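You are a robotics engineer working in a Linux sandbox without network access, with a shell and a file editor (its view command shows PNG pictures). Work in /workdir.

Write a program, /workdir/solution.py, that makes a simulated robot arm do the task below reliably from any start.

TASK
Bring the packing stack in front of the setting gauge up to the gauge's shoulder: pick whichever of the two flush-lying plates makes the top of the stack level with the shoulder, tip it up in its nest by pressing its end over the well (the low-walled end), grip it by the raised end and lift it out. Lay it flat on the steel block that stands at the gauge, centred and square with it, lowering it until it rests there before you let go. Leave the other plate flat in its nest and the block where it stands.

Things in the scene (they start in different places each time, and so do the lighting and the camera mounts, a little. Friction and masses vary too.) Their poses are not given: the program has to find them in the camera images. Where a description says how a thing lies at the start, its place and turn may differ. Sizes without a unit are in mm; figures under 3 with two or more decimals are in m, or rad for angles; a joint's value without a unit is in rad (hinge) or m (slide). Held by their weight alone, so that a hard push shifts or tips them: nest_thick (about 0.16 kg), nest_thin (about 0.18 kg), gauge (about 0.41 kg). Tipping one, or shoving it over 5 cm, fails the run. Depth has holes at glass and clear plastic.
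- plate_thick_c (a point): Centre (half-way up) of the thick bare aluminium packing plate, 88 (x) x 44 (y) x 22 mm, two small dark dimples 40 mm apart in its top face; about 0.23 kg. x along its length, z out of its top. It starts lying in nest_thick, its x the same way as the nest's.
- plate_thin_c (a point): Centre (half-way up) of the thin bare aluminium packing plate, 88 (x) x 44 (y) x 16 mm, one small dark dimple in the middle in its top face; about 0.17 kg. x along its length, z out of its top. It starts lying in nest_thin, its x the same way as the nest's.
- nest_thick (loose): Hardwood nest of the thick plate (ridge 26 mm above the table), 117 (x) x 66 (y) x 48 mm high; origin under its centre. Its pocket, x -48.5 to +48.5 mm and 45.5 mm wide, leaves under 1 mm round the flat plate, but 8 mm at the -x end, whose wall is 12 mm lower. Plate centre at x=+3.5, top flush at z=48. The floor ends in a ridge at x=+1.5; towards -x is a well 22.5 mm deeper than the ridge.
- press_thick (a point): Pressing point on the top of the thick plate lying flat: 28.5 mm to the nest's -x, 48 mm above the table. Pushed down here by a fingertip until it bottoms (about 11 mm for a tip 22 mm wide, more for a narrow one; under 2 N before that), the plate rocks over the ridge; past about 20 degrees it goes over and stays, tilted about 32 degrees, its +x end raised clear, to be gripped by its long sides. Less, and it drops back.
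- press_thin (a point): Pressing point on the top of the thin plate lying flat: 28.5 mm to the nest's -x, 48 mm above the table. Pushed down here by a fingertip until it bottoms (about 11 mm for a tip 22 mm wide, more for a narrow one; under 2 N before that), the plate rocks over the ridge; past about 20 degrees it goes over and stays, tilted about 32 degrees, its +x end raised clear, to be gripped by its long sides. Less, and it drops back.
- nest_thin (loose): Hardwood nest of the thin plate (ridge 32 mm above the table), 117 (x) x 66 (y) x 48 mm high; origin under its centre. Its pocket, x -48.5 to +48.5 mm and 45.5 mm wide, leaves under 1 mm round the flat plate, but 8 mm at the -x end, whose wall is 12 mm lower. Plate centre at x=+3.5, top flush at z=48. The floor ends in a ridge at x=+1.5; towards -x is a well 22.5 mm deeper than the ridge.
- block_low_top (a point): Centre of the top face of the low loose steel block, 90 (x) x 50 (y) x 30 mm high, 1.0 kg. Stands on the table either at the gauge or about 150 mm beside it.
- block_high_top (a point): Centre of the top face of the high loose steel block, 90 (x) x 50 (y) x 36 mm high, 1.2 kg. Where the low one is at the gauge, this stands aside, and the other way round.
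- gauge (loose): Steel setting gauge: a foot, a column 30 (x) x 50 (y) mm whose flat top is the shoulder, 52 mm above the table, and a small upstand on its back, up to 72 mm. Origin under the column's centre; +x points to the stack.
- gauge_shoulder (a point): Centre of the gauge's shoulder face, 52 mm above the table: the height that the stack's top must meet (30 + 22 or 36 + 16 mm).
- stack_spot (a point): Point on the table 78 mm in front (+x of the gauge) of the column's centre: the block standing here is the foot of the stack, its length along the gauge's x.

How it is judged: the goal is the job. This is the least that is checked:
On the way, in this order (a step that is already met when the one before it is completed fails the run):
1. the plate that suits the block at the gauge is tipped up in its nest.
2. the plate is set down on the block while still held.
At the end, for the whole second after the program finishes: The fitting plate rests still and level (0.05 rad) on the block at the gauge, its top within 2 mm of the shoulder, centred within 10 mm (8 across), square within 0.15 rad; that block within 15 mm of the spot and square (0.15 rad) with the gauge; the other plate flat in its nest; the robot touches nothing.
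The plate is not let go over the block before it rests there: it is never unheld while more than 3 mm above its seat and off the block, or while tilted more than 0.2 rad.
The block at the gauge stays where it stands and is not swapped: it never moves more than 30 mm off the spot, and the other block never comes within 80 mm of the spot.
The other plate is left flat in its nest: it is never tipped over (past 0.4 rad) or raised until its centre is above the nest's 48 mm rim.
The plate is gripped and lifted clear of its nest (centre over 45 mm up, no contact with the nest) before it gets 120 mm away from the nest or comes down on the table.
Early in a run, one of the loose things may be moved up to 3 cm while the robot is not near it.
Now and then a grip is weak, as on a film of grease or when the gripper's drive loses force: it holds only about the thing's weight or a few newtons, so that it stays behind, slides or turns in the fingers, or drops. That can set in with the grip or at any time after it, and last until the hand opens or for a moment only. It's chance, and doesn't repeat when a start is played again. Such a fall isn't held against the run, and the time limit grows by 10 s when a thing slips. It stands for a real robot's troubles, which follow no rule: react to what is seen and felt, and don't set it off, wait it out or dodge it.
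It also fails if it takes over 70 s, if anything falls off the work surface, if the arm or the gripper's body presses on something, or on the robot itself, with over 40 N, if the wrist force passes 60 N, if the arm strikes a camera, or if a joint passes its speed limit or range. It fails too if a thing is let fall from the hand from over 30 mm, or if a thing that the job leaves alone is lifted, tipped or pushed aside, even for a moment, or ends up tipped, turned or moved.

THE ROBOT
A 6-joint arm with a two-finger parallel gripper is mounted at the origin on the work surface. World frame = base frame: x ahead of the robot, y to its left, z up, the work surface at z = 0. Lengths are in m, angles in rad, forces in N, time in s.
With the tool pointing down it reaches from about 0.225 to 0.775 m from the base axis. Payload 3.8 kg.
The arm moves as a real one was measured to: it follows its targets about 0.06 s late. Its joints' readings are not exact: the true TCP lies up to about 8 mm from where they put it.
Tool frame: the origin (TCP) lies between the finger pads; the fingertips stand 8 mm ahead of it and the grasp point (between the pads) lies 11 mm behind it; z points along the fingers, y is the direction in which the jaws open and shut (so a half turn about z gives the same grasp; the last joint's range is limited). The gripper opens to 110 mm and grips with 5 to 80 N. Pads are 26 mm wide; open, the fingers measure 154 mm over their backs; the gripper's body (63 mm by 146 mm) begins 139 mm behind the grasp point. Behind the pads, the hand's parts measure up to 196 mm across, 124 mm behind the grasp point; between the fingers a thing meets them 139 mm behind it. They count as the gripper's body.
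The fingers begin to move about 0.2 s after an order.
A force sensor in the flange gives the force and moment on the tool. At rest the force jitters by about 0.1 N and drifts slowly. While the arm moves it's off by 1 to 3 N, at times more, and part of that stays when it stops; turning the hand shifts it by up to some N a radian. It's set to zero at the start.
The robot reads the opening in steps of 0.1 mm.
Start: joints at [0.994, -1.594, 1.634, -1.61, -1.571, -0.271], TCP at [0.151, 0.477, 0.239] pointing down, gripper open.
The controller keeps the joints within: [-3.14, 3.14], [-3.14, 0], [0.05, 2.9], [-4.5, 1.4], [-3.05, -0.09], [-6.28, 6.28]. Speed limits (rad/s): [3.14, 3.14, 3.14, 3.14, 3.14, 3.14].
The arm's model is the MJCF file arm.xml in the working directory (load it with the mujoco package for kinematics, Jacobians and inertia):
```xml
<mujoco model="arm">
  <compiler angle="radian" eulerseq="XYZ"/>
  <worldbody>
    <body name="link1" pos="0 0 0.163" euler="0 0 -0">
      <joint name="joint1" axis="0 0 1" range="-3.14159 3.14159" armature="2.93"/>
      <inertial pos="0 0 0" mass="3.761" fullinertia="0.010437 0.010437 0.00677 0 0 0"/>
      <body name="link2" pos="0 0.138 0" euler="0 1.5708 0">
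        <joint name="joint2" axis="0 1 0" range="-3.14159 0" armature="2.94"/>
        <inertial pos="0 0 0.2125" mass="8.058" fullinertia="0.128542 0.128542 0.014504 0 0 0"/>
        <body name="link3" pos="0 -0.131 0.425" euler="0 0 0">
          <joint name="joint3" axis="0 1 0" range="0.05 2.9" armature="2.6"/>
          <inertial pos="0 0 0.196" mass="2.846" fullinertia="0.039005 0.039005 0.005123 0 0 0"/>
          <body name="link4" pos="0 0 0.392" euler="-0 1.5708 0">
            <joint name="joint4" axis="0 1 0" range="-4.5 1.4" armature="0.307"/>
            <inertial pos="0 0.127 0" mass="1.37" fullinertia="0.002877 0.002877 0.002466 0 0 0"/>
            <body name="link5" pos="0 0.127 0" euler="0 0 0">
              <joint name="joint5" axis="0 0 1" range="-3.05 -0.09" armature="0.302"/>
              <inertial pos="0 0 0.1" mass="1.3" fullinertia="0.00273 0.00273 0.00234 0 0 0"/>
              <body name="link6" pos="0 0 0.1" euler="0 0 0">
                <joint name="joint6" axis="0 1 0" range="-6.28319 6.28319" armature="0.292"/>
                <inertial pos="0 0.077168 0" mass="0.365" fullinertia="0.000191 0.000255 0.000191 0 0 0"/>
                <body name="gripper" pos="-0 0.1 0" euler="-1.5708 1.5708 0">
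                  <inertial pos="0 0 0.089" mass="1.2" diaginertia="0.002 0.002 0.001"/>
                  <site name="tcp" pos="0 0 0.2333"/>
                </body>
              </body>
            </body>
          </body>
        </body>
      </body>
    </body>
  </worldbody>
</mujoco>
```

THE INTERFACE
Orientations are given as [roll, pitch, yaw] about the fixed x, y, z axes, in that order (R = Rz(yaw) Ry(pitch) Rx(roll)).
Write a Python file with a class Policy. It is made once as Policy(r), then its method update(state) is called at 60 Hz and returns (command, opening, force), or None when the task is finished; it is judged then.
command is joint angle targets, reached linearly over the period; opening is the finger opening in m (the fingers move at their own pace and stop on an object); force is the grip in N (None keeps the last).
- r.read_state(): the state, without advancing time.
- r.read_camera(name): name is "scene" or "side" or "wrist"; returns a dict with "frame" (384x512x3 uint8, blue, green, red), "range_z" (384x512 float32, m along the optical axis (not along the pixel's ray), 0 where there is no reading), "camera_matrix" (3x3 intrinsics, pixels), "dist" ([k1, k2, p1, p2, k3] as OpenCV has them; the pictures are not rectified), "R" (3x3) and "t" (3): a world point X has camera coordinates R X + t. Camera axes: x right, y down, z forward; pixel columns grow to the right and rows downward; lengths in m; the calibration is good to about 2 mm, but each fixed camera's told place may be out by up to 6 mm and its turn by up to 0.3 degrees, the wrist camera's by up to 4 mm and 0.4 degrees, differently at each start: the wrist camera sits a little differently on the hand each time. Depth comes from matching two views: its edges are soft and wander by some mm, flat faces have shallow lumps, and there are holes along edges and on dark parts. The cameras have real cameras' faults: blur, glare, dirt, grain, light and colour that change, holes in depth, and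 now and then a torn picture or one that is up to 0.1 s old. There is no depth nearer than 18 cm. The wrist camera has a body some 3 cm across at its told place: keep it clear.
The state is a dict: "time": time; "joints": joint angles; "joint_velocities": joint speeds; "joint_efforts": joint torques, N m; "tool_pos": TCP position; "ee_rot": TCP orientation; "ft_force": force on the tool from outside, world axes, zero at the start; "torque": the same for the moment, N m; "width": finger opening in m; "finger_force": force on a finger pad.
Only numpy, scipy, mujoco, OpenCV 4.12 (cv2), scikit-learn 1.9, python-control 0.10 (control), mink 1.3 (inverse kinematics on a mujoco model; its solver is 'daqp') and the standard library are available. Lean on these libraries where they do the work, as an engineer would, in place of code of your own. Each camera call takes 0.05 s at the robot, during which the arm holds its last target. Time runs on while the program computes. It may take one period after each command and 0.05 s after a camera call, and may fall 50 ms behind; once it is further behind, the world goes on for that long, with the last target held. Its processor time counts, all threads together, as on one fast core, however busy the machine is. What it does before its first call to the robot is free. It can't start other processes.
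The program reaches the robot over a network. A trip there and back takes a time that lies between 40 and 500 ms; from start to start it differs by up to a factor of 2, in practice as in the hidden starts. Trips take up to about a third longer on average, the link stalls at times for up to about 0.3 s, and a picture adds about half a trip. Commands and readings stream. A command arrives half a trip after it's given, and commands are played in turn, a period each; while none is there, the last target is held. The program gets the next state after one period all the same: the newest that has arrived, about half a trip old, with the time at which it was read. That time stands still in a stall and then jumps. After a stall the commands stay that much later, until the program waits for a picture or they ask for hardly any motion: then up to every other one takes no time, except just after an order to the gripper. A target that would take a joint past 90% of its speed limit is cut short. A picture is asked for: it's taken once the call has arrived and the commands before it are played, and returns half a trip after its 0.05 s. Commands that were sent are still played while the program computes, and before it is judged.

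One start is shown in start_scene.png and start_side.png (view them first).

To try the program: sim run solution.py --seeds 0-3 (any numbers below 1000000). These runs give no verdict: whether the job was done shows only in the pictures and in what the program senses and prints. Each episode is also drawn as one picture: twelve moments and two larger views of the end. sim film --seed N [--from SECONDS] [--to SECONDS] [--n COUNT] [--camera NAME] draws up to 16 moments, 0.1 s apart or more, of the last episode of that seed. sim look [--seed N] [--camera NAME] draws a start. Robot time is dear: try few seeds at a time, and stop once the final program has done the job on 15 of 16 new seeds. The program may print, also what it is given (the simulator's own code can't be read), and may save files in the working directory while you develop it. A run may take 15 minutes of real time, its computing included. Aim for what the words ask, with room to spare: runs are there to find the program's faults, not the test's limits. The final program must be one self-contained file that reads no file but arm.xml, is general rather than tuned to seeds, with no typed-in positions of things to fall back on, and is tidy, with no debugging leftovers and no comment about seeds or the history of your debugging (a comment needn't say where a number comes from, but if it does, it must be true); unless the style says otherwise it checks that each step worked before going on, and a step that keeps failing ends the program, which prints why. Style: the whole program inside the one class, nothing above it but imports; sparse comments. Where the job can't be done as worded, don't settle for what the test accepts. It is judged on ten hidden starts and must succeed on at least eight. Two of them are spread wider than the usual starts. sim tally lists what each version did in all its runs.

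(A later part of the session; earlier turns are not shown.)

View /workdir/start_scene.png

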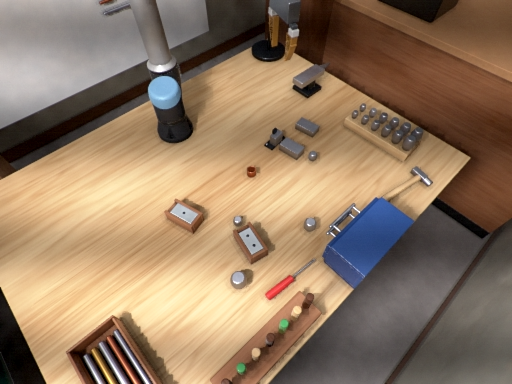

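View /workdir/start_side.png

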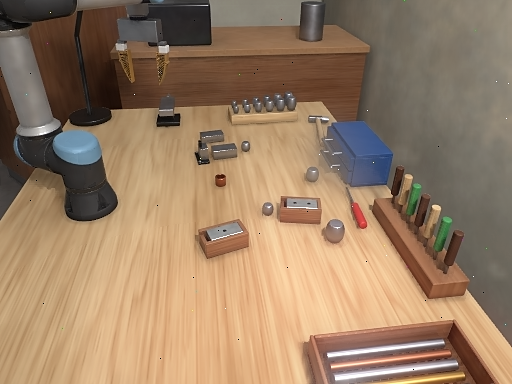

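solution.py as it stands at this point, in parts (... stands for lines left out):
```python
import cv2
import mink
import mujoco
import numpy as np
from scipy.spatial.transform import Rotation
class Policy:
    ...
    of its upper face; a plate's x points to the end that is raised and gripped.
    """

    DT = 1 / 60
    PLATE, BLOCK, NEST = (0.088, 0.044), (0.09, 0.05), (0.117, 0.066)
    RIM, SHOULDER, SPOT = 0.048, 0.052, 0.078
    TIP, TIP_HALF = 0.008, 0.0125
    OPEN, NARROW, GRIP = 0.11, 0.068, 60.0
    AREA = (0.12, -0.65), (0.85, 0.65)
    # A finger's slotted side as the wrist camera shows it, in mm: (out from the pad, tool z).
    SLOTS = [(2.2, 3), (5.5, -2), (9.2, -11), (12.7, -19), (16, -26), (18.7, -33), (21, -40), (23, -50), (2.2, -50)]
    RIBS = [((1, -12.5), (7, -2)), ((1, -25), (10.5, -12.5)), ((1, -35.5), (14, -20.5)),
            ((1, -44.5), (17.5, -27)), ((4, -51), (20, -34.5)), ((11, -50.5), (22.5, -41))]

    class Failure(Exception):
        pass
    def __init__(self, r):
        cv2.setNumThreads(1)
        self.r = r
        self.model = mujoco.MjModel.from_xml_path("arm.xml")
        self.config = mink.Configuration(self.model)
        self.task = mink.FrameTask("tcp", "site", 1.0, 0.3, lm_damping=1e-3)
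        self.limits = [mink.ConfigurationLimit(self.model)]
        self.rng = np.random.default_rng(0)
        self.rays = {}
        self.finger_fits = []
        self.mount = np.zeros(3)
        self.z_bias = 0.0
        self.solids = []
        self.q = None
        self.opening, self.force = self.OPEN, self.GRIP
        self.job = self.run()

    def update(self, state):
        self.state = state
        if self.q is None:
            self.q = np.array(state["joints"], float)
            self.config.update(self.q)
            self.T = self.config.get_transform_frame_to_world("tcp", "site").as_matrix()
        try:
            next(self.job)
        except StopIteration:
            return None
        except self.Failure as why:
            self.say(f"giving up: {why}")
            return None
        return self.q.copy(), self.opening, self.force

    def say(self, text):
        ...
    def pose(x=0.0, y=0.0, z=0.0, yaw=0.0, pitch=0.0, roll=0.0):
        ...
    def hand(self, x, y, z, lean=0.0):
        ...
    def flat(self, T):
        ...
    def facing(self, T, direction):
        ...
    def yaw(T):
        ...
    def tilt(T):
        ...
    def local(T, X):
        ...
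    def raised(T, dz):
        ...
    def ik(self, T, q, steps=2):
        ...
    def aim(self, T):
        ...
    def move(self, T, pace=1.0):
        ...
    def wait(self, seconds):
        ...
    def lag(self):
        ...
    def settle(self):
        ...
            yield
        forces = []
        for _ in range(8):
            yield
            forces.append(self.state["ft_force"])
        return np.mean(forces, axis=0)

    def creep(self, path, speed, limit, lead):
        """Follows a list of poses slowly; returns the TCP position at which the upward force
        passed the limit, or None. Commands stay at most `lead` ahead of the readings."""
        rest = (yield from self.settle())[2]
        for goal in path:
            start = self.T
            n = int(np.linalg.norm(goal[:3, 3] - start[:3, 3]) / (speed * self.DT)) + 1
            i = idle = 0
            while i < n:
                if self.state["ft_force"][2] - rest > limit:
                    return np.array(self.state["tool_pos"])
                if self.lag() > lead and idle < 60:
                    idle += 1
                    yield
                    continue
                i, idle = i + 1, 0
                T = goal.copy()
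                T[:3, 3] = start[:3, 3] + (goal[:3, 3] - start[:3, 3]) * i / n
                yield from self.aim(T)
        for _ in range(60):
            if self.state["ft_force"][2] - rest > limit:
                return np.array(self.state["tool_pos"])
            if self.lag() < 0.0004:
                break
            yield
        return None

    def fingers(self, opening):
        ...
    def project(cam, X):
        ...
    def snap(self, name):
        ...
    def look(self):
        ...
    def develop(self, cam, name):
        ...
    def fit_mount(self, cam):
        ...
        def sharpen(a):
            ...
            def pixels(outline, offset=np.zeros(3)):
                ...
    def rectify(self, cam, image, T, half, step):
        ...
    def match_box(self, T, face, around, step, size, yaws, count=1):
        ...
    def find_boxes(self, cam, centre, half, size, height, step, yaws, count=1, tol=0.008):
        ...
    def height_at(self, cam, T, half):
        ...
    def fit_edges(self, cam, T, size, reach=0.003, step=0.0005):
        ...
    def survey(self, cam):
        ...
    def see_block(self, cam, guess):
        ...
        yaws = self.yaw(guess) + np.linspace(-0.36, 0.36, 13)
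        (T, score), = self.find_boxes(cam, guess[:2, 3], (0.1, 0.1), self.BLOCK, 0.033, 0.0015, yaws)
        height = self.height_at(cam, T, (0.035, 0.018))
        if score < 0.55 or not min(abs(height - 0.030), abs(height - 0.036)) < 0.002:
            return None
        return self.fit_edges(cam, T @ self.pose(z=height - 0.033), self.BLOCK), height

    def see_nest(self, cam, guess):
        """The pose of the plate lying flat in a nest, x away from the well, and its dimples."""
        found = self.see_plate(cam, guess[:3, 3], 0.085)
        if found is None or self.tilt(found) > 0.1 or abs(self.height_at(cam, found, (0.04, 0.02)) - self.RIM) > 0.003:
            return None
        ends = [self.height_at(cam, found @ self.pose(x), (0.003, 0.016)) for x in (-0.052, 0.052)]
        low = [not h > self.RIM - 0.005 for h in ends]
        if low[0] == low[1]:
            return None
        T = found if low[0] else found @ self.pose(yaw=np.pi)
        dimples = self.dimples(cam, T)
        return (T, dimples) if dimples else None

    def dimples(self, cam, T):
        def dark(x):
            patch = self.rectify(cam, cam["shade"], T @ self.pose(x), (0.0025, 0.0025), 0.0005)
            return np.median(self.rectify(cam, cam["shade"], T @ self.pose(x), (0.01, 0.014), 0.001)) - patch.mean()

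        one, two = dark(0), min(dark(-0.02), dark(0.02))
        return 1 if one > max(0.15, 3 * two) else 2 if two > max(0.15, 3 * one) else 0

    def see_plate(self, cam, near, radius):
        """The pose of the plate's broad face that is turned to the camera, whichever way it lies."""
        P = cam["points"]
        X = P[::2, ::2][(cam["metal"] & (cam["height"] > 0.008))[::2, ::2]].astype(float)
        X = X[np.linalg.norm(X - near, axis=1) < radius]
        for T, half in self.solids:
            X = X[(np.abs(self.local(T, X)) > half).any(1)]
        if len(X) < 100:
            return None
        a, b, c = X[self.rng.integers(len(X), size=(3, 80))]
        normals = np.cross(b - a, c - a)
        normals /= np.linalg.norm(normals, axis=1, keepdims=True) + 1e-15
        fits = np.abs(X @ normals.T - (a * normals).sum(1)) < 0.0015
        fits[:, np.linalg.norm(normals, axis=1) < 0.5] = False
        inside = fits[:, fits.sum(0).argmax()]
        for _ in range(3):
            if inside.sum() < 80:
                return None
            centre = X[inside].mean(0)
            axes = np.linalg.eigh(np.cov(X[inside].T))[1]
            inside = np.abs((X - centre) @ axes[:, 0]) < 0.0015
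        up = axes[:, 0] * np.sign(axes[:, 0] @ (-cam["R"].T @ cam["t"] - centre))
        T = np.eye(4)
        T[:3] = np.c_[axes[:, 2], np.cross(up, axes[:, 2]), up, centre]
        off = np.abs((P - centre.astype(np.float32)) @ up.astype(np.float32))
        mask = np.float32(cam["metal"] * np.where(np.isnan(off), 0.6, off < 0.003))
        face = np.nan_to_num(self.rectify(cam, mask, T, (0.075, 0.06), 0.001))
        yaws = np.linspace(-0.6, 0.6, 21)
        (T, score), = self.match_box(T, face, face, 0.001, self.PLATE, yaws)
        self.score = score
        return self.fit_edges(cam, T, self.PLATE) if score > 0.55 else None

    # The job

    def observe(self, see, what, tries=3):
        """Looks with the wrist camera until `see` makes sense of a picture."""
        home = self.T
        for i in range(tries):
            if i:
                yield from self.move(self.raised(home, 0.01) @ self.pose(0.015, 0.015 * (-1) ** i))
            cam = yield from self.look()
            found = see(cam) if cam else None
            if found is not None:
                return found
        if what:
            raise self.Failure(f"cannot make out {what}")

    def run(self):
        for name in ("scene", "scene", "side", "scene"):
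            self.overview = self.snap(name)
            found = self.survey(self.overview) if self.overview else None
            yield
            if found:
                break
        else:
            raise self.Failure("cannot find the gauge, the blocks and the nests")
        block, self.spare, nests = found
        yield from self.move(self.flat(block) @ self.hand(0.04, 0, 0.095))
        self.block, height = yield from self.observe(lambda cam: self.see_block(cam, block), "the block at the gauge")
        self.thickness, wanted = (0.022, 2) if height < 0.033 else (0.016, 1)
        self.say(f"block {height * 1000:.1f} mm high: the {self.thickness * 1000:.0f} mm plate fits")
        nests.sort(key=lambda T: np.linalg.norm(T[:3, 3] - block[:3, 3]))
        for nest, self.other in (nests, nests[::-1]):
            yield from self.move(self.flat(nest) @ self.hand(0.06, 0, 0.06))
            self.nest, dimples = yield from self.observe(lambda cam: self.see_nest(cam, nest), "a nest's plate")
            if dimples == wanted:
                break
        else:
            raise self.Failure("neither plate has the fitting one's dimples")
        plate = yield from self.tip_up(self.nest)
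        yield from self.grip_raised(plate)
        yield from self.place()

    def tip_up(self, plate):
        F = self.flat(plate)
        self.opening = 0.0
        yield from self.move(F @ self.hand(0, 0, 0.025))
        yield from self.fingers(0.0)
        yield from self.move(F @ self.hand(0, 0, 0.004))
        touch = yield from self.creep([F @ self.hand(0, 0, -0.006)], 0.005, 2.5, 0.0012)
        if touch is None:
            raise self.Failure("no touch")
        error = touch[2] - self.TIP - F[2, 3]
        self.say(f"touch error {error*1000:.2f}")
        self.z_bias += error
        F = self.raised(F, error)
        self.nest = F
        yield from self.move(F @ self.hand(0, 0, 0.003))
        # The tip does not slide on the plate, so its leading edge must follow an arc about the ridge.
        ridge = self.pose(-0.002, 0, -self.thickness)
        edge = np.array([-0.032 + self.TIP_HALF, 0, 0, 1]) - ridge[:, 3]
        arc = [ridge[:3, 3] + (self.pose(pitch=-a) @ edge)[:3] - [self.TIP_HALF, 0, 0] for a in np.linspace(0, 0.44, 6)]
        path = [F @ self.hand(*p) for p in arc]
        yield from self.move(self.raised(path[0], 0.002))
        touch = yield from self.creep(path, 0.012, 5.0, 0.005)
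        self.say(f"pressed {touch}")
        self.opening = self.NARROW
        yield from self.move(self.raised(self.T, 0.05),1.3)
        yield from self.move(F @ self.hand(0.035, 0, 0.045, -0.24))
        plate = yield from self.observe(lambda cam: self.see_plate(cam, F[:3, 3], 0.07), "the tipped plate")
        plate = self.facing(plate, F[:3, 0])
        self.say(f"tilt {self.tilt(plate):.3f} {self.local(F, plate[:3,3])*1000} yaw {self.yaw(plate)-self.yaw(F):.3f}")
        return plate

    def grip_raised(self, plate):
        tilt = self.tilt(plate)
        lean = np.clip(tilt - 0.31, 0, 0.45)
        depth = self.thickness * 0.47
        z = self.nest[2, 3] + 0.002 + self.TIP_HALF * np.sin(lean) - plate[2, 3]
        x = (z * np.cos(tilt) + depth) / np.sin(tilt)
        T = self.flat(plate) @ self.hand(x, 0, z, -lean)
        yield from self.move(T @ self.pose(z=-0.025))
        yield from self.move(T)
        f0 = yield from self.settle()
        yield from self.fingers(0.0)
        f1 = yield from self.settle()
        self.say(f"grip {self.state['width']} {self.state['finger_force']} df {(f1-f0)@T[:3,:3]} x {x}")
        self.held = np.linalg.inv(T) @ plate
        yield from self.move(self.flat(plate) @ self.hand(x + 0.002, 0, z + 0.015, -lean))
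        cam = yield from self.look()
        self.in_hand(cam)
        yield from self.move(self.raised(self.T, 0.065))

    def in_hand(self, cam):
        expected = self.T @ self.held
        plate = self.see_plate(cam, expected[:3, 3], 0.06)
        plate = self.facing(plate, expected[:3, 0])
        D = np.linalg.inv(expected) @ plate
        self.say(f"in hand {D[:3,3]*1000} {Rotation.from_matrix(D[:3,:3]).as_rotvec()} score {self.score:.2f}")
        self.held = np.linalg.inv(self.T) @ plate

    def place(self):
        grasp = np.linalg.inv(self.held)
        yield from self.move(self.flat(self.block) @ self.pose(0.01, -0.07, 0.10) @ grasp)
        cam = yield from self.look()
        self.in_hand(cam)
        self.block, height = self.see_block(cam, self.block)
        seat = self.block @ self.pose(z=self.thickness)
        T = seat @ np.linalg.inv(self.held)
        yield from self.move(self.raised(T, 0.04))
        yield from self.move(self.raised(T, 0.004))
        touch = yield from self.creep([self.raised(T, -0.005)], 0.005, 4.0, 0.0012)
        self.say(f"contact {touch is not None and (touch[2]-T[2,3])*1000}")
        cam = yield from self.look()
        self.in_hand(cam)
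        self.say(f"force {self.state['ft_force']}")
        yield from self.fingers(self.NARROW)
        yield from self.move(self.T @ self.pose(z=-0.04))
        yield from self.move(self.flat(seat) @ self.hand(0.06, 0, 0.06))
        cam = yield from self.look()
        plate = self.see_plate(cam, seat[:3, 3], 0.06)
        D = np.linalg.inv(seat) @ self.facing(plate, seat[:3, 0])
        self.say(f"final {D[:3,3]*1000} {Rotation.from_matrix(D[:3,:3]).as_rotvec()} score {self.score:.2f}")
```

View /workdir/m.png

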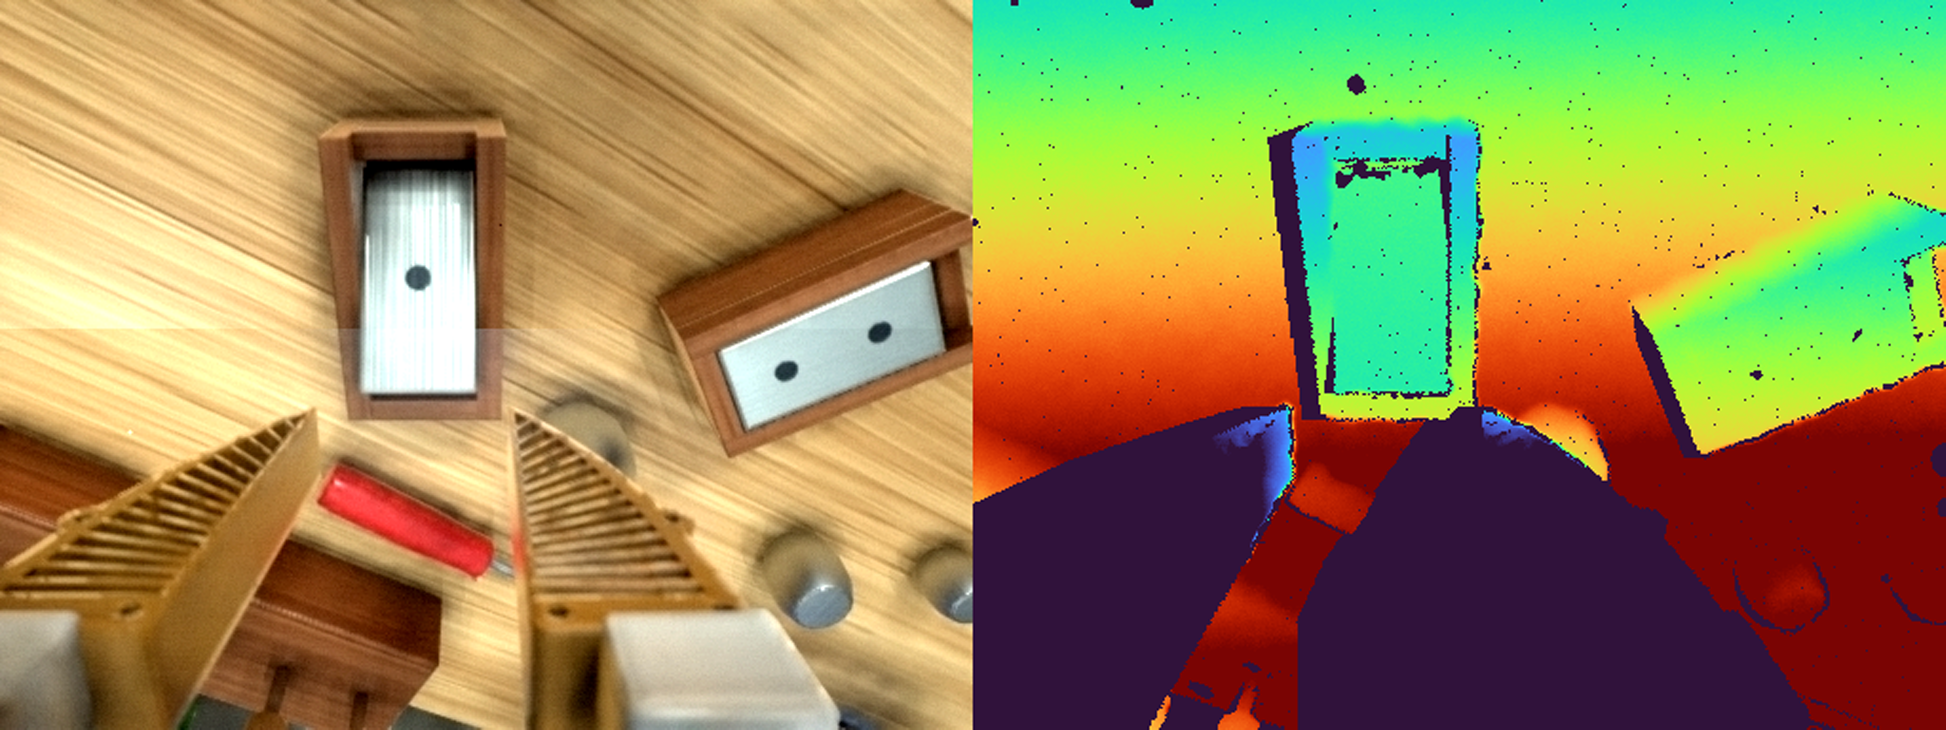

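```bash
cd /workdir; python - <<'E'
s=open('solution.py').read()
def rep(a,b):
    global s
    assert s.count(a)==1,(s.count(a),a)
    s=s.replace(a,b)
def cut(a,b,new):
    global s
    i=s.index(a); j=s.index(b,i) if b else len(s)
    s=s[:i]+new+s[j:]
rep('''        self.solids = []
''','''        self.solids = []
        self.held = None
        self.last_held = None
        self.touched = False
''')
rep('''        try:
            next(self.job)''','''        if self.held is not None and self.gripping():
            self.last_held = np.array(state["tool_pos"])
        try:
            next(self.job)''')
rep('''    OPEN, NARROW, GRIP = 0.11, 0.068, 60.0
''','''    OPEN, NARROW, GRIP = 0.11, 0.068, 60.0
    CARRY = 0.14
''')
cut("    def creep(self","    # Vision",'''    def creep(self, path, limit):
        """Follows (pose, lead) pairs with the commands at most `lead` ahead of the readings, which
        bounds the overshoot. Returns the TCP's height when the upward force passed the limit, or None."""
        rest = (yield from self.settle())[2]
        for goal, lead in path + [(path[-1][0], 0.0004)]:
            start = self.T
            n = int(np.linalg.norm(goal[:3, 3] - start[:3, 3]) / (3.5 * lead * self.DT)) + 1
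            i = idle = 0
            while i < n:
                if self.state["ft_force"][2] - rest > limit:
                    return self.state["tool_pos"][2]
                if self.lag() > lead and idle < 60:
                    idle += 1
                    yield
                    continue
                i, idle = i + 1, 0
                T = goal.copy()
                T[:3, 3] = start[:3, 3] + (goal[:3, 3] - start[:3, 3]) * i / n
                yield from self.aim(T)
        return None

    def fingers(self, opening):
        """Orders an opening and waits until the fingers are there or press on something."""
        self.opening = opening
        for _ in range(100):
            if abs(self.state["width"] - opening) < 0.002 or (opening == 0 and self.state["finger_force"] > 5):
                break
            yield

    def gripping(self):
        return 0.034 < self.state["width"] < 0.05

''')
cut("    def see_nest(self",None,'''    def see_nest(self, cam, guess):
        """The pose of the plate lying flat in a nest, x away from the well, and its dimples."""
        T = self.see_plate(cam, guess[:3, 3], 0.09)
        if T is None or self.tilt(T) > 0.1 or not abs(self.height_at(cam, T, (0.04, 0.02)) - self.RIM) < 0.003:
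            return None
        ends = [self.height_at(cam, T @ self.pose(x), (0.003, 0.016)) for x in (-0.052, 0.052)]
        low = [not h > self.RIM - 0.005 for h in ends]
        dimples, _ = self.dimples(cam, T)
        if low[0] == low[1] or not dimples:
            return None
        return self.flat(T if low[0] else T @ self.pose(yaw=np.pi)), dimples

    def dimples(self, cam, T):
        """The number of dimples in a plate's face, and its pose centred on them."""
        step, gap = 0.0005, 40
        image = self.rectify(cam, cam["shade"], T, (0.036, 0.016), step).mean(2)
        y, x = np.mgrid[-16:17, -16:17]
        disc, ring = np.hypot(x, y) < 9.5, np.abs(np.hypot(x, y) - 13.5) < 2.5
        dark = cv2.filter2D(np.nan_to_num(image), -1, np.float32(ring / ring.sum() - disc / disc.sum()))
        cy, cx = dark.shape[0] // 2, dark.shape[1] // 2
        left, middle, right = (dark[cy - 8:cy + 9, cx + k - 14:cx + k + 15] for k in (-gap, 0, gap))
        one, two = middle.max(), np.minimum(left, right).max()
        if max(one, two) < max(0.2, 2 * min(one, two)):
            return 0, T
        j, i = cv2.minMaxLoc(middle if one > two else left + right)[3]
        return 1 if one > two else 2, T @ self.pose((j - 14) * step, (i - 8) * step)

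    def planes(self, cam, near, radius):
        """Frames on the larger flat patches of metal around a point, z towards the camera."""
        P = cam["points"][::2, ::2].astype(float)
        mask = (cam["metal"] & (cam["height"] > 0.008))[::2, ::2] & (np.linalg.norm(P - near, axis=2) < radius)
        for T, half in self.solids:
            mask[mask] = (np.abs(self.local(T, P[mask])) > half).any(1)
        count, labels = cv2.connectedComponents(cv2.dilate(np.uint8(mask), np.ones((3, 3))))
        patches = [P[mask & (labels == k)] for k in range(1, count)]
        for X in sorted(patches, key=len, reverse=True)[:5]:
            for _ in range(2):
                if len(X) < 60:
                    break
                a, b, c = X[self.rng.integers(len(X), size=(3, 80))]
                normals = np.cross(b - a, c - a)
                length = np.linalg.norm(normals, axis=1)
                fits = np.abs(X @ normals.T - (a * normals).sum(1)) < 0.0015 * length
                inside = fits[:, fits.sum(0).argmax()]
                if inside.sum() < 50:
                    break
                for _ in range(3):
                    centre = X[inside].mean(0)
                    axes = np.linalg.eigh(np.cov(X[inside].T))[1]
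                    inside = np.abs((X - centre) @ axes[:, 0]) < 0.0015
                up = axes[:, 0] * np.sign(axes[:, 0] @ (-cam["R"].T @ cam["t"] - centre))
                T = np.eye(4)
                T[:3] = np.c_[axes[:, 2], np.cross(up, axes[:, 2]), up, centre]
                yield T
                X = X[~inside]

    def match_face(self, cam, T, size):
        off = np.abs((cam["points"] - np.float32(T[:3, 3])) @ np.float32(T[:3, 2]))
        mask = np.float32(cam["metal"] * np.where(np.isnan(off), 0.6, off < 0.003))
        face = np.nan_to_num(self.rectify(cam, mask, T, (0.075, 0.06), 0.001))
        return self.match_box(T, face, face, 0.001, size, np.linspace(-0.6, 0.6, 15))[0]

    def see_plate(self, cam, near, radius, accept=lambda T: True):
        """The pose of the plate's broad face that is turned to the camera, whichever way it lies."""
        for T in self.planes(cam, near, radius):
            T, score = self.match_face(cam, T, self.PLATE)
            if score > 0.55 and accept(T):
                return self.dimples(cam, self.fit_edges(cam, T, self.PLATE))[1]
        return None

    def see_loose(self, cam, near, radius):
        """The chosen plate's upper face and whether that is a broad one, wherever it has come to lie."""
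        def is_new(T):
            height = self.local(cam["table"], T[:3, 3])[2]
            known = (self.other, self.RIM), (self.spare, self.RIM + 0.018 - self.seat), (self.block, self.seat)
            return not any(np.linalg.norm((T - S)[:2, 3]) < 0.05 and abs(height - h) < 0.004 for S, h in known)

        T = self.see_plate(cam, near, radius, is_new)
        if T is not None:
            return self.facing(T, self.UP if abs(T[2, 0]) > 0.1 else self.nest[:3, 0]), True
        for T in self.planes(cam, near, radius):
            height = self.local(cam["table"], T[:3, 3])[2]
            for length, tall in (self.PLATE, self.PLATE[::-1]):
                if self.tilt(T) < 0.5 and (abs(height - tall) < 0.004 or height > tall + 0.01 * (tall < 0.05) > 0.07):
                    S, score = self.match_face(cam, T, (length, self.thickness))
                    if score > 0.55:
                        return S, False
        return None

    # The job

    def observe(self, see, what=None, tries=3):
        """Looks with the wrist camera, from slightly different places, until `see` finds its thing."""
        home = self.T
        for i in range(tries):
            if i:
                yield from self.move(self.raised(home, 0.01) @ self.pose(0.015, 0.015 * (-1) ** i))
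            self.view = yield from self.look()
            found = see(self.view) if self.view else None
            if found is not None:
                return found
        if what:
            raise self.Failure(f"cannot make out {what}")
        return None

    def run(self):
        yield from self.choose_plate()
        plate, broad, placed = self.nest, True, False
        for _ in range(10):
            if placed and broad and self.seated(plate):
                self.say("done: the plate lies on the block, level with the shoulder")
                return
            placed = False
            if not broad:
                near = yield from self.topple(plate)
            elif self.in_nest(plate) and self.tilt(plate) < 0.3:
                near = yield from self.tip_up(plate)
            else:
                near, placed = yield from self.transfer(plate)
            plate, broad = yield from self.locate(near)
        raise self.Failure("the plate is still not on the block after repeated tries")

    def choose_plate(self):
        for name in ("scene", "scene", "side", "scene"):
            self.overview = self.snap(name)
            found = self.survey(self.overview) if self.overview else None
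            yield
            if found:
                break
        else:
            raise self.Failure("cannot find the gauge, the blocks and the nests")
        block, self.spare, nests = found
        yield from self.move(self.flat(block) @ self.hand(0.04, 0, 0.095))
        self.block, height = yield from self.observe(lambda cam: self.see_block(cam, block), "the block at the gauge")
        self.thickness, wanted = (0.022, 2) if height < 0.033 else (0.016, 1)
        self.seat = self.SHOULDER - self.thickness
        self.say(f"the block is {height * 1000:.1f} mm high: the {self.thickness * 1000:.0f} mm plate fits")
        nests.sort(key=lambda T: np.linalg.norm(T[:3, 3] - block[:3, 3]))
        for nest, self.other in (nests, nests[::-1]):
            yield from self.move(self.flat(nest) @ self.hand(0.06, 0, 0.065))
            self.nest, dimples = yield from self.observe(lambda cam: self.see_nest(cam, nest), "a plate in its nest")
            if dimples == wanted:
                return
        raise self.Failure("neither plate has the fitting one's dimples")

    def in_nest(self, plate):
        x, y, z = self.local(self.nest, plate[:3, 3])
        return -0.045 < x < 0.008 and abs(y) < 0.008 and -0.015 < z < 0.008 and abs(plate[:3, 1] @ self.nest[:3, 1]) > 0.98

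    def seated(self, plate):
        seat = self.block @ self.pose(z=self.thickness)
        D = np.linalg.inv(seat) @ self.facing(plate, seat[:3, 0])
        error = np.abs([*D[:3, 3], self.yaw(D), self.tilt(D)])
        self.say(f"off by {error[0] * 1000:.1f} mm along, {error[1] * 1000:.1f} mm across, "
                 f"{error[2] * 1000:.1f} mm in height; turned {error[3]:.3f}, tilted {error[4]:.3f} rad")
        return (error < [0.005, 0.004, 0.003, 0.07, 0.05]).all()

    def locate(self, near):
        """Looks for the plate where it should be, then further around."""
        F = self.flat(self.T)
        F[:3, 3] = *near[:2], self.nest[2, 3]
        if np.linalg.norm(near[:2] - self.nest[:2, 3]) < 0.03 and near[2] < self.nest[2, 3] + 0.04:
            first = self.nest @ self.hand(0.035, 0, 0.06, -0.24)
        else:
            first = F @ self.hand(0.06, 0, 0.075)
        views = [(first, 0.11)] + [(F @ self.hand(x, y, 0.17), 0.3) for x, y in ((0.08, 0), (0.2, 0), (-0.05, 0))]
        for i, (view, radius) in enumerate(views):
            if i:
                self.opening = self.OPEN
            if not self.reachable(view):
                continue
            yield from self.move(view)
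            found = yield from self.observe(lambda cam: self.see_loose(cam, F[:3, 3], radius), tries=1)
            if found is None:
                continue
            spot = found[0][:3, 3]
            x, y, _ = self.local(self.T, spot)
            if i or not (-0.1 < x < -0.02 and abs(y) < 0.04):
                F[:2, 3] = spot[:2]
                yield from self.move(F @ self.hand(0.06, 0, 0.075))
                found = yield from self.observe(lambda cam: self.see_loose(cam, spot, 0.08), "the plate")
            return found
        raise self.Failure("cannot find the plate")

    def tip_up(self, plate):
        self.nest = self.flat(self.facing(plate, self.nest[:3, 0]))
        self.opening = 0.0
        yield from self.move(self.nest @ self.hand(0, 0, 0.025))
        yield from self.fingers(0.0)
        if not self.touched:
            yield from self.feel_height()
        # The tip does not slide on the plate, so its leading edge must follow an arc about the ridge.
        ridge = np.array([-0.002, 0, -self.thickness])
        edge = np.array([-0.032 + self.TIP_HALF, 0, 0]) - ridge
        angles = np.linspace(0, 0.44 + 0.05 * min(self.presses, 2), 6)
        arc = [ridge + self.pose(pitch=-a)[:3, :3] @ edge - [self.TIP_HALF, 0, 0] for a in angles]
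        path = [(self.nest @ self.hand(*p), 0.004) for p in arc]
        self.presses += 1
        yield from self.move(self.raised(path[0][0], 0.003))
        yield from self.creep(path, 6.0)
        yield from self.move(self.raised(self.T, 0.05))
        self.opening = self.NARROW
        return self.nest[:3, 3]

    def feel_height(self):
        """Touches the plate over the ridge, where it cannot rock, to correct the camera's heights."""
        yield from self.move(self.nest @ self.hand(0, 0, 0.005))
        touch = yield from self.creep([(self.nest @ self.hand(0, 0, -0.007), 0.0018)], 3.0)
        if touch is None:
            raise self.Failure("the plate is not felt where it was seen")
        error = touch + 0.0004 - self.TIP - self.nest[2, 3]
        self.z_bias += error
        self.nest, self.block = self.raised(self.nest, error), self.raised(self.block, error)
        self.touched = True
        yield from self.move(self.nest @ self.hand(0, 0, 0.003))

    def reachable(self, T):
        q = self.q.copy()
        q[0] = np.arctan2(T[1, 3], T[0, 3]) - 0.25
        q[5] = (q[0] - self.yaw(T)) % (2 * np.pi) - np.pi
        q = self.ik(T, q, 12)
        reached = self.config.get_transform_frame_to_world("tcp", "site").as_matrix()
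        return np.abs(reached - T).max() < 0.002 and 0.45 < q[2] < 2.75

    def surroundings(self, plate):
        """Points of the last view that are not the plate's, with the nest's rim filled in."""
        X = self.view["points"][::2, ::2].reshape(-1, 3).astype(float)
        X = X[np.linalg.norm(X - plate[:3, 3], axis=1) < 0.2]
        own = (np.abs(self.local(plate, X) + [0, 0, self.thickness / 2]) < [0.048, 0.026, self.thickness / 2 + 0.004]).all(1)
        nest = (np.abs(self.local(self.nest, X) + [0.0035, 0, 0]) < [0.062, 0.036, 0.006]).all(1)
        x, y = np.meshgrid(np.arange(-0.062, 0.055, 0.001), [-0.033, -0.028, -0.024, 0.024, 0.028, 0.033])
        rim = np.c_[x.ravel(), y.ravel(), 0 * x.ravel()] @ self.nest[:3, :3].T + self.nest[:3, 3]
        return np.vstack([X[~own & ~nest], rim])

    def plan_grasp(self, plate):
        """The tool pose and opening with the largest clear hold across the plate's long sides."""
        if self.in_nest(plate) and abs(self.yaw(self.facing(plate, self.nest[:3, 0])) - self.yaw(self.nest)) < 0.06:
            plate = self.pose(*plate[:3, 3], self.yaw(self.facing(self.nest, plate[:3, 0])), -self.tilt(plate))
        slope = np.arcsin(plate[2, 0])
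        lean = slope - np.clip(slope - 0.31, min(slope, 0), 0.5) if slope > 0.15 else 0.0
        X = self.surroundings(plate)
        X = X[np.linalg.norm(X - plate[:3, 3], axis=1) < 0.1]
        deepest = self.thickness - 0.003 - self.TIP_HALF * np.sin(lean) if lean < 0.6 else self.thickness / 2
        options = [(x, depth, opening) for x in np.arange(-0.03, 0.0325, 0.002)
                   for depth in np.arange(deepest, 0.005, -0.001) for opening in (self.NARROW, 0.056)]
        options.sort(key=lambda o: abs(o[0]) / 2.5 - min(o[1], 0.012) - o[2] / 5)
        L = self.local(plate @ self.hand(0, 0, 0, lean), X)
        L = L[(np.abs(L[:, 1]) > 0.0225) & (np.abs(L[:, 1]) < 0.06)]
        for x, depth, opening in options:
            shift = np.array([x, 0, -depth]) @ self.hand(0, 0, 0, lean)[:3, :3]
            dx, dy, dz = (L - shift).T
            back = opening / 2 + 0.004 + np.clip(0.45 * (self.TIP - dz), 0, 0.022)
            if np.sum((np.abs(dx) < self.TIP_HALF + 0.001) & (np.abs(dy) < back) & (dz < self.TIP + 0.002)) < 3:
                T = plate @ self.hand(x, 0, -depth, lean)
                if -T[2, 2] > 0.75 and self.reachable(T @ self.pose(z=-0.05)):
                    return plate, T, opening
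                break
        raise self.Failure("there is no room to grip the plate where it lies")

    def transfer(self, plate):
        """Grips the plate and takes it to the block. Returns where it now is and whether it was set down."""
        plate, T, self.opening = self.plan_grasp(plate)
        above = T @ self.pose(z=-0.03)
        if abs(self.yaw(np.linalg.inv(self.flat(self.T)) @ self.flat(T))) > 0.2 or not self.in_nest(plate):
            yield from self.move(self.raised(above, max(0.0, 0.11 - above[2, 3])))
        yield from self.move(above)
        yield from self.move(T @ self.pose(z=-0.003))
        if (yield from self.creep([(T, 0.004)], 8.0)) is not None:
            yield from self.move(self.T @ self.pose(z=-0.003))
        yield from self.fingers(0.0)
        yield from self.wait(0.1)
        self.held = np.linalg.inv(self.T) @ plate
        gripped, firm = self.T, self.gripping()
        if firm:
            yield from self.move(self.flat(plate) @ self.pose(0.002, 0, 0.014) @ np.linalg.inv(self.flat(plate)) @ self.T)
            slip = yield from self.check_hold()
            firm = slip < 0.005 and self.state["finger_force"] > 0.6 * self.GRIP
        if not firm:
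            self.say("the grip does not hold: putting the plate back")
            if self.gripping():
                yield from self.creep([(gripped, 0.004)], 6.0)
            yield from self.release()
            return plate[:3, 3], False
        yield from self.move(self.raised(self.T, self.CARRY - self.T[2, 3]))
        return (yield from self.deliver())

    def check_hold(self):
        """Measures the plate's pose in the hand; returns how far its ends have slipped since last time."""
        expected = self.T @ self.held
        for _ in range(2):
            self.view = yield from self.look()
            if not self.gripping():
                break
            plate = self.view and self.see_plate(
                self.view, expected[:3, 3], 0.065, lambda T: abs(self.local(self.T, T[:3, 3])[1]) < 0.006
                and abs(T[:3, 1] @ self.T[:3, 1]) > 0.98 and np.linalg.norm((T - self.T)[:3, 3]) < 0.055)
            if plate is not None:
                plate = plate if plate[:3, 1] @ expected[:3, 1] > 0 else plate @ self.pose(yaw=np.pi)
                self.held = np.linalg.inv(self.T) @ plate
                return max(np.linalg.norm((plate - expected)[:3] @ [x, 0, 0, 1]) for x in (-0.044, 0.044))
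        return np.inf

    def release(self):
        self.held = None
        yield from self.fingers(0.058)
        self.force = self.GRIP
        yield from self.move(self.T @ self.pose(z=-0.03))
        self.opening = self.NARROW
        yield from self.move(self.raised(self.T, max(0.0, 0.1 - self.T[2, 3])))

    def dropped(self):
        self.say("the plate has slipped out of the hand")
        self.held = None
        self.opening = self.OPEN
        yield from self.move(self.raised(self.T, max(0.0, self.CARRY - self.T[2, 3])))
        return self.last_held, False

    def deliver(self):
        for attempt in range(3):
            if not self.gripping():
                return (yield from self.dropped())
            grasp = np.linalg.inv(self.held)
            corners = grasp @ [[-self.TIP_HALF, self.TIP_HALF], [0, 0], [self.TIP, self.TIP], [1, 1]]
            if -grasp[2, 2] < 0.75 or corners[2].min() < 0.0005 - self.thickness:
                break
            # The plate waits beside the block, so that one picture shows them both.
            seats = [self.facing(self.flat(self.block), sign * self.T[:3, 0]) for sign in (1, -1)]
            hovers = [S @ self.pose(0.01, -0.07, 0.11) @ grasp for S in seats]
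            hover = next((T for T in hovers if self.reachable(T)), None)
            if hover is None:
                break
            if np.linalg.norm((self.T - self.block)[:2, 3]) < 0.06:
                yield from self.move(self.raised(self.T, self.CARRY - self.T[2, 3]))
            yield from self.move(hover)
            slip = yield from self.check_hold()
            if not self.gripping():
                return (yield from self.dropped())
            if slip == np.inf:
                break
            if slip > 0.005:
                self.say("the plate has turned in the fingers")
                continue
            found = self.see_block(self.view, self.block)
            if found is None:
                found = yield from self.observe(lambda cam: self.see_block(cam, self.block), "the block at the gauge")
            self.block = found[0]
            if (yield from self.set_down()):
                yield from self.release()
                return self.block[:3, 3], True
            self.say("the plate does not rest flat on the block")
        if not self.gripping():
            return (yield from self.dropped())
        return (yield from self.lay_aside()), False

    def set_down(self):
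        """Lowers the plate until the block carries it; returns whether it is seen to lie flat there."""
        seat = self.facing(self.block @ self.pose(z=self.thickness), (self.T @ self.held)[:3, 0])
        T = seat @ np.linalg.inv(self.held)
        yield from self.move(self.raised(T, 0.05))
        yield from self.move(self.raised(T, 0.016))
        if not self.gripping():
            return False
        touch = yield from self.creep([(self.raised(T, 0.004), 0.0035), (self.raised(T, -0.005), 0.0014)], 4.0)
        if (yield from self.check_hold()) == np.inf:
            return False
        D = np.linalg.inv(seat) @ self.T @ self.held
        self.say(f"set down {touch and (touch - T[2, 3]) * 1000} {D[:3, 3] * 1000} {self.tilt(D):.3f}")
        return self.tilt(D) < 0.05 and D[2, 3] < (0.0025 if touch else 0.001)

    def free_spot(self):
        """The nearest place on the table with room to lay the plate down."""
        lo, hi = np.array(self.AREA)
        T, step = self.overview["table"] @ self.pose(*(lo + hi) / 2), 0.005
        H = np.nan_to_num(self.rectify(self.overview, self.overview["height"], T, (hi - lo) / 2, step))
        room = cv2.distanceTransform(np.uint8(cv2.medianBlur(np.abs(H), 3) < 0.007), cv2.DIST_L2, 5) * step
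        y, x = (np.indices(H.shape) - np.array(H.shape)[:, None, None] // 2) * step + T[1::-1, 3, None, None]
        cost = np.hypot(x - self.T[0, 3], y - self.T[1, 3]) + 20 * np.maximum(0.11 - room, 0)
        cost[(np.abs(np.hypot(x, y) - 0.46) > 0.14) | (x < 0.2)] = np.inf
        return x.flat[cost.argmin()], y.flat[cost.argmin()]

    def lay_aside(self):
        """Lays a plate that hangs askew on the table, letting it pivot in the fingers about its low end."""
        self.say("laying the plate on the table to grip it afresh")
        F = self.pose(*self.free_spot(), self.nest[2, 3] - self.RIM, self.yaw(self.T))
        lean = min(self.tilt(self.pose(roll=np.pi) @ self.held), 0.55)
        yield from self.move(self.raised(self.T, max(0.0, self.CARRY - self.T[2, 3])))
        yield from self.move(F @ self.hand(0, 0, self.CARRY - 0.01, lean))
        seen = (yield from self.check_hold()) < np.inf
        if not self.gripping():
            return (yield from self.dropped())[0]
        arm = np.array([0.01, 0, 0.066])
        if seen:
            plate = self.T @ self.held
            ends = [plate[:3] @ [x, 0, -self.thickness, 1] for x in (-0.044, 0.044)]
            arm = ((self.T @ self.pose(z=self.TIP))[:3, 3] - min(ends, key=lambda p: p[2] + 0.1 * p @ F[:3, 0])) @ F[:3, :3]
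        low = 0.003 + self.TIP_HALF * np.sin(lean)
        radius = np.hypot(arm[0], arm[2])
        start, end = np.arctan2(max(arm[2], low), arm[0]), np.arcsin(min(low / radius, 1))
        path = [F @ self.hand(radius * np.cos(a) - 0.044, 0, radius * np.sin(a), lean) for a in np.linspace(start, end, 9)]
        yield from self.move(self.raised(path[0], 0.012))
        self.force = 15.0
        yield from self.creep([(path[0], 0.005)] + [(T, 0.012) for T in path[1:-1]] + [(path[-1], 0.005)], 20.0)
        yield from self.release()
        return F[:3, 3]

    def topple(self, face):
        """Pushes a plate that stands on a narrow face over, towards the side with more room."""
        self.say("the plate stands on edge: pushing it over")
        X = self.view["points"][self.view["height"] > 0.008]
        sides = [self.flat(face) @ self.pose(yaw=sign * np.pi / 2) for sign in (1, -1)]

        def crowding(F):
            return np.sum((np.abs(self.local(F, X) - [0.065, 0, 0]) < [0.045, 0.045, 0.1]).all(1))

        F = min(sides, key=crowding)
        before = -self.thickness / 2 - self.TIP_HALF - 0.006
        self.opening = 0.0
        yield from self.move(self.raised(self.T, max(0.0, face[2, 3] + 0.04 - self.T[2, 3])))
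        yield from self.move(F @ self.hand(before, 0, 0.03))
        yield from self.move(F @ self.hand(before, 0, -0.008))
        yield from self.move(F @ self.hand(before + 0.006 + 1.3 * self.thickness, 0, -0.008), 0.4)
        yield from self.move(self.raised(self.T, 0.06))
        self.opening = self.OPEN
        return (F @ self.pose(0.04))[:3, 3]
''')
rep('''        self.touched = False
        self.q''','''        self.touched = False
        self.presses = 0
        self.q''')
rep('''    CARRY = 0.14
''','''    CARRY = 0.14
    UP = np.array([0.0, 0.0, 1.0])
''')
rep('''(abs(height - tall) < 0.004 or height > tall + 0.01 * (tall < 0.05) > 0.07)''','''(abs(height - tall) < 0.004 or height > max(tall, 0.066))''')
rep("(self.spare, self.RIM + 0.018 - self.seat)","(self.spare, 0.066 - self.seat)")
rep('''        self.solids = []
''','')
rep('''        for T, half in self.solids:
            mask[mask] = (np.abs(self.local(T, P[mask])) > half).any(1)
''','')
open('solution.py','w').write(s)
E
cat solution.py tail.py > dev.py; sim run dev.py --seeds 1-4
```

```text
seed 1: ran (38.99 s, 0.31 s of it while the program computed)
  peaks (forces smoothed over 0.04 s; joint_speed as a share of its limit): {'wrist_N': 12.7, 'joint_speed': 0.7}
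  printed:
    tag 1b51
      3.9 s  the block is 36.1 mm high: the 16 mm plate fits
     18.5 s  the grip does not hold: putting the plate back
     32.4 s  set down 0.22416985873704998 [-0.019  0.11   0.442] 0.002
     37.4 s  off by 0.2 mm along, 1.5 mm across, 1.2 mm in height; turned 0.021, tilted 0.006 rad
     37.4 s  done: the plate lies on the block, level with the shoulder
seed 2: ran (32.37 s, 0.19 s of it while the program computed)
  peaks (forces smoothed over 0.04 s; joint_speed as a share of its limit): {'wrist_N': 17.04, 'joint_speed': 0.69}
  printed:
    tag 8da3
      3.7 s  the block is 35.7 mm high: the 16 mm plate fits
     25.7 s  set down -0.9917713140146223 [ 0.189  0.184 -0.8  ] 0.001
     30.6 s  off by 0.4 mm along, 0.4 mm across, 0.6 mm in height; turned 0.010, tilted 0.002 rad
     30.6 s  done: the plate lies on the block, level with the shoulder
seed 3: ran (32.02 s, 0.3 s of it while the program computed)
  peaks (forces smoothed over 0.04 s; joint_speed as a share of its limit): {'wrist_N': 17.59, 'joint_speed': 0.71}
  printed:
    tag 51cc
      3.6 s  the block is 35.9 mm high: the 16 mm plate fits
     25.4 s  set down -0.21251240615192957 [-0.253 -0.075 -0.311] 0.000
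     30.4 s  off by 0.2 mm along, 0.7 mm across, 1.0 mm in height; turned 0.004, tilted 0.014 rad
     30.4 s  done: the plate lies on the block, level with the shoulder
seed 4: ran (33.78 s, 0.25 s of it while the program computed)
  peaks (forces smoothed over 0.04 s; joint_speed as a share of its limit): {'wrist_N': 23.15, 'joint_speed': 0.65}
  printed:
    tag 05d2
      3.8 s  the block is 30.2 mm high: the 22 mm plate fits
     27.2 s  set down -0.9426463825117498 [-0.352  0.18  -0.751] 0.001
     32.1 s  off by 0.4 mm along, 1.3 mm across, 1.2 mm in height; turned 0.008, tilted 0.000 rad
     32.1 s  done: the plate lies on the block, level with the shoulder
seed 1 drawn, picture: /workdir/pics/film_20_1.png
seed 2 drawn, picture: /workdir/pics/film_20_2.png
seed 3 drawn, picture: /workdir/pics/film_20_3.png
seed 4 drawn, picture: /workdir/pics/film_20_4.png
4 run
```

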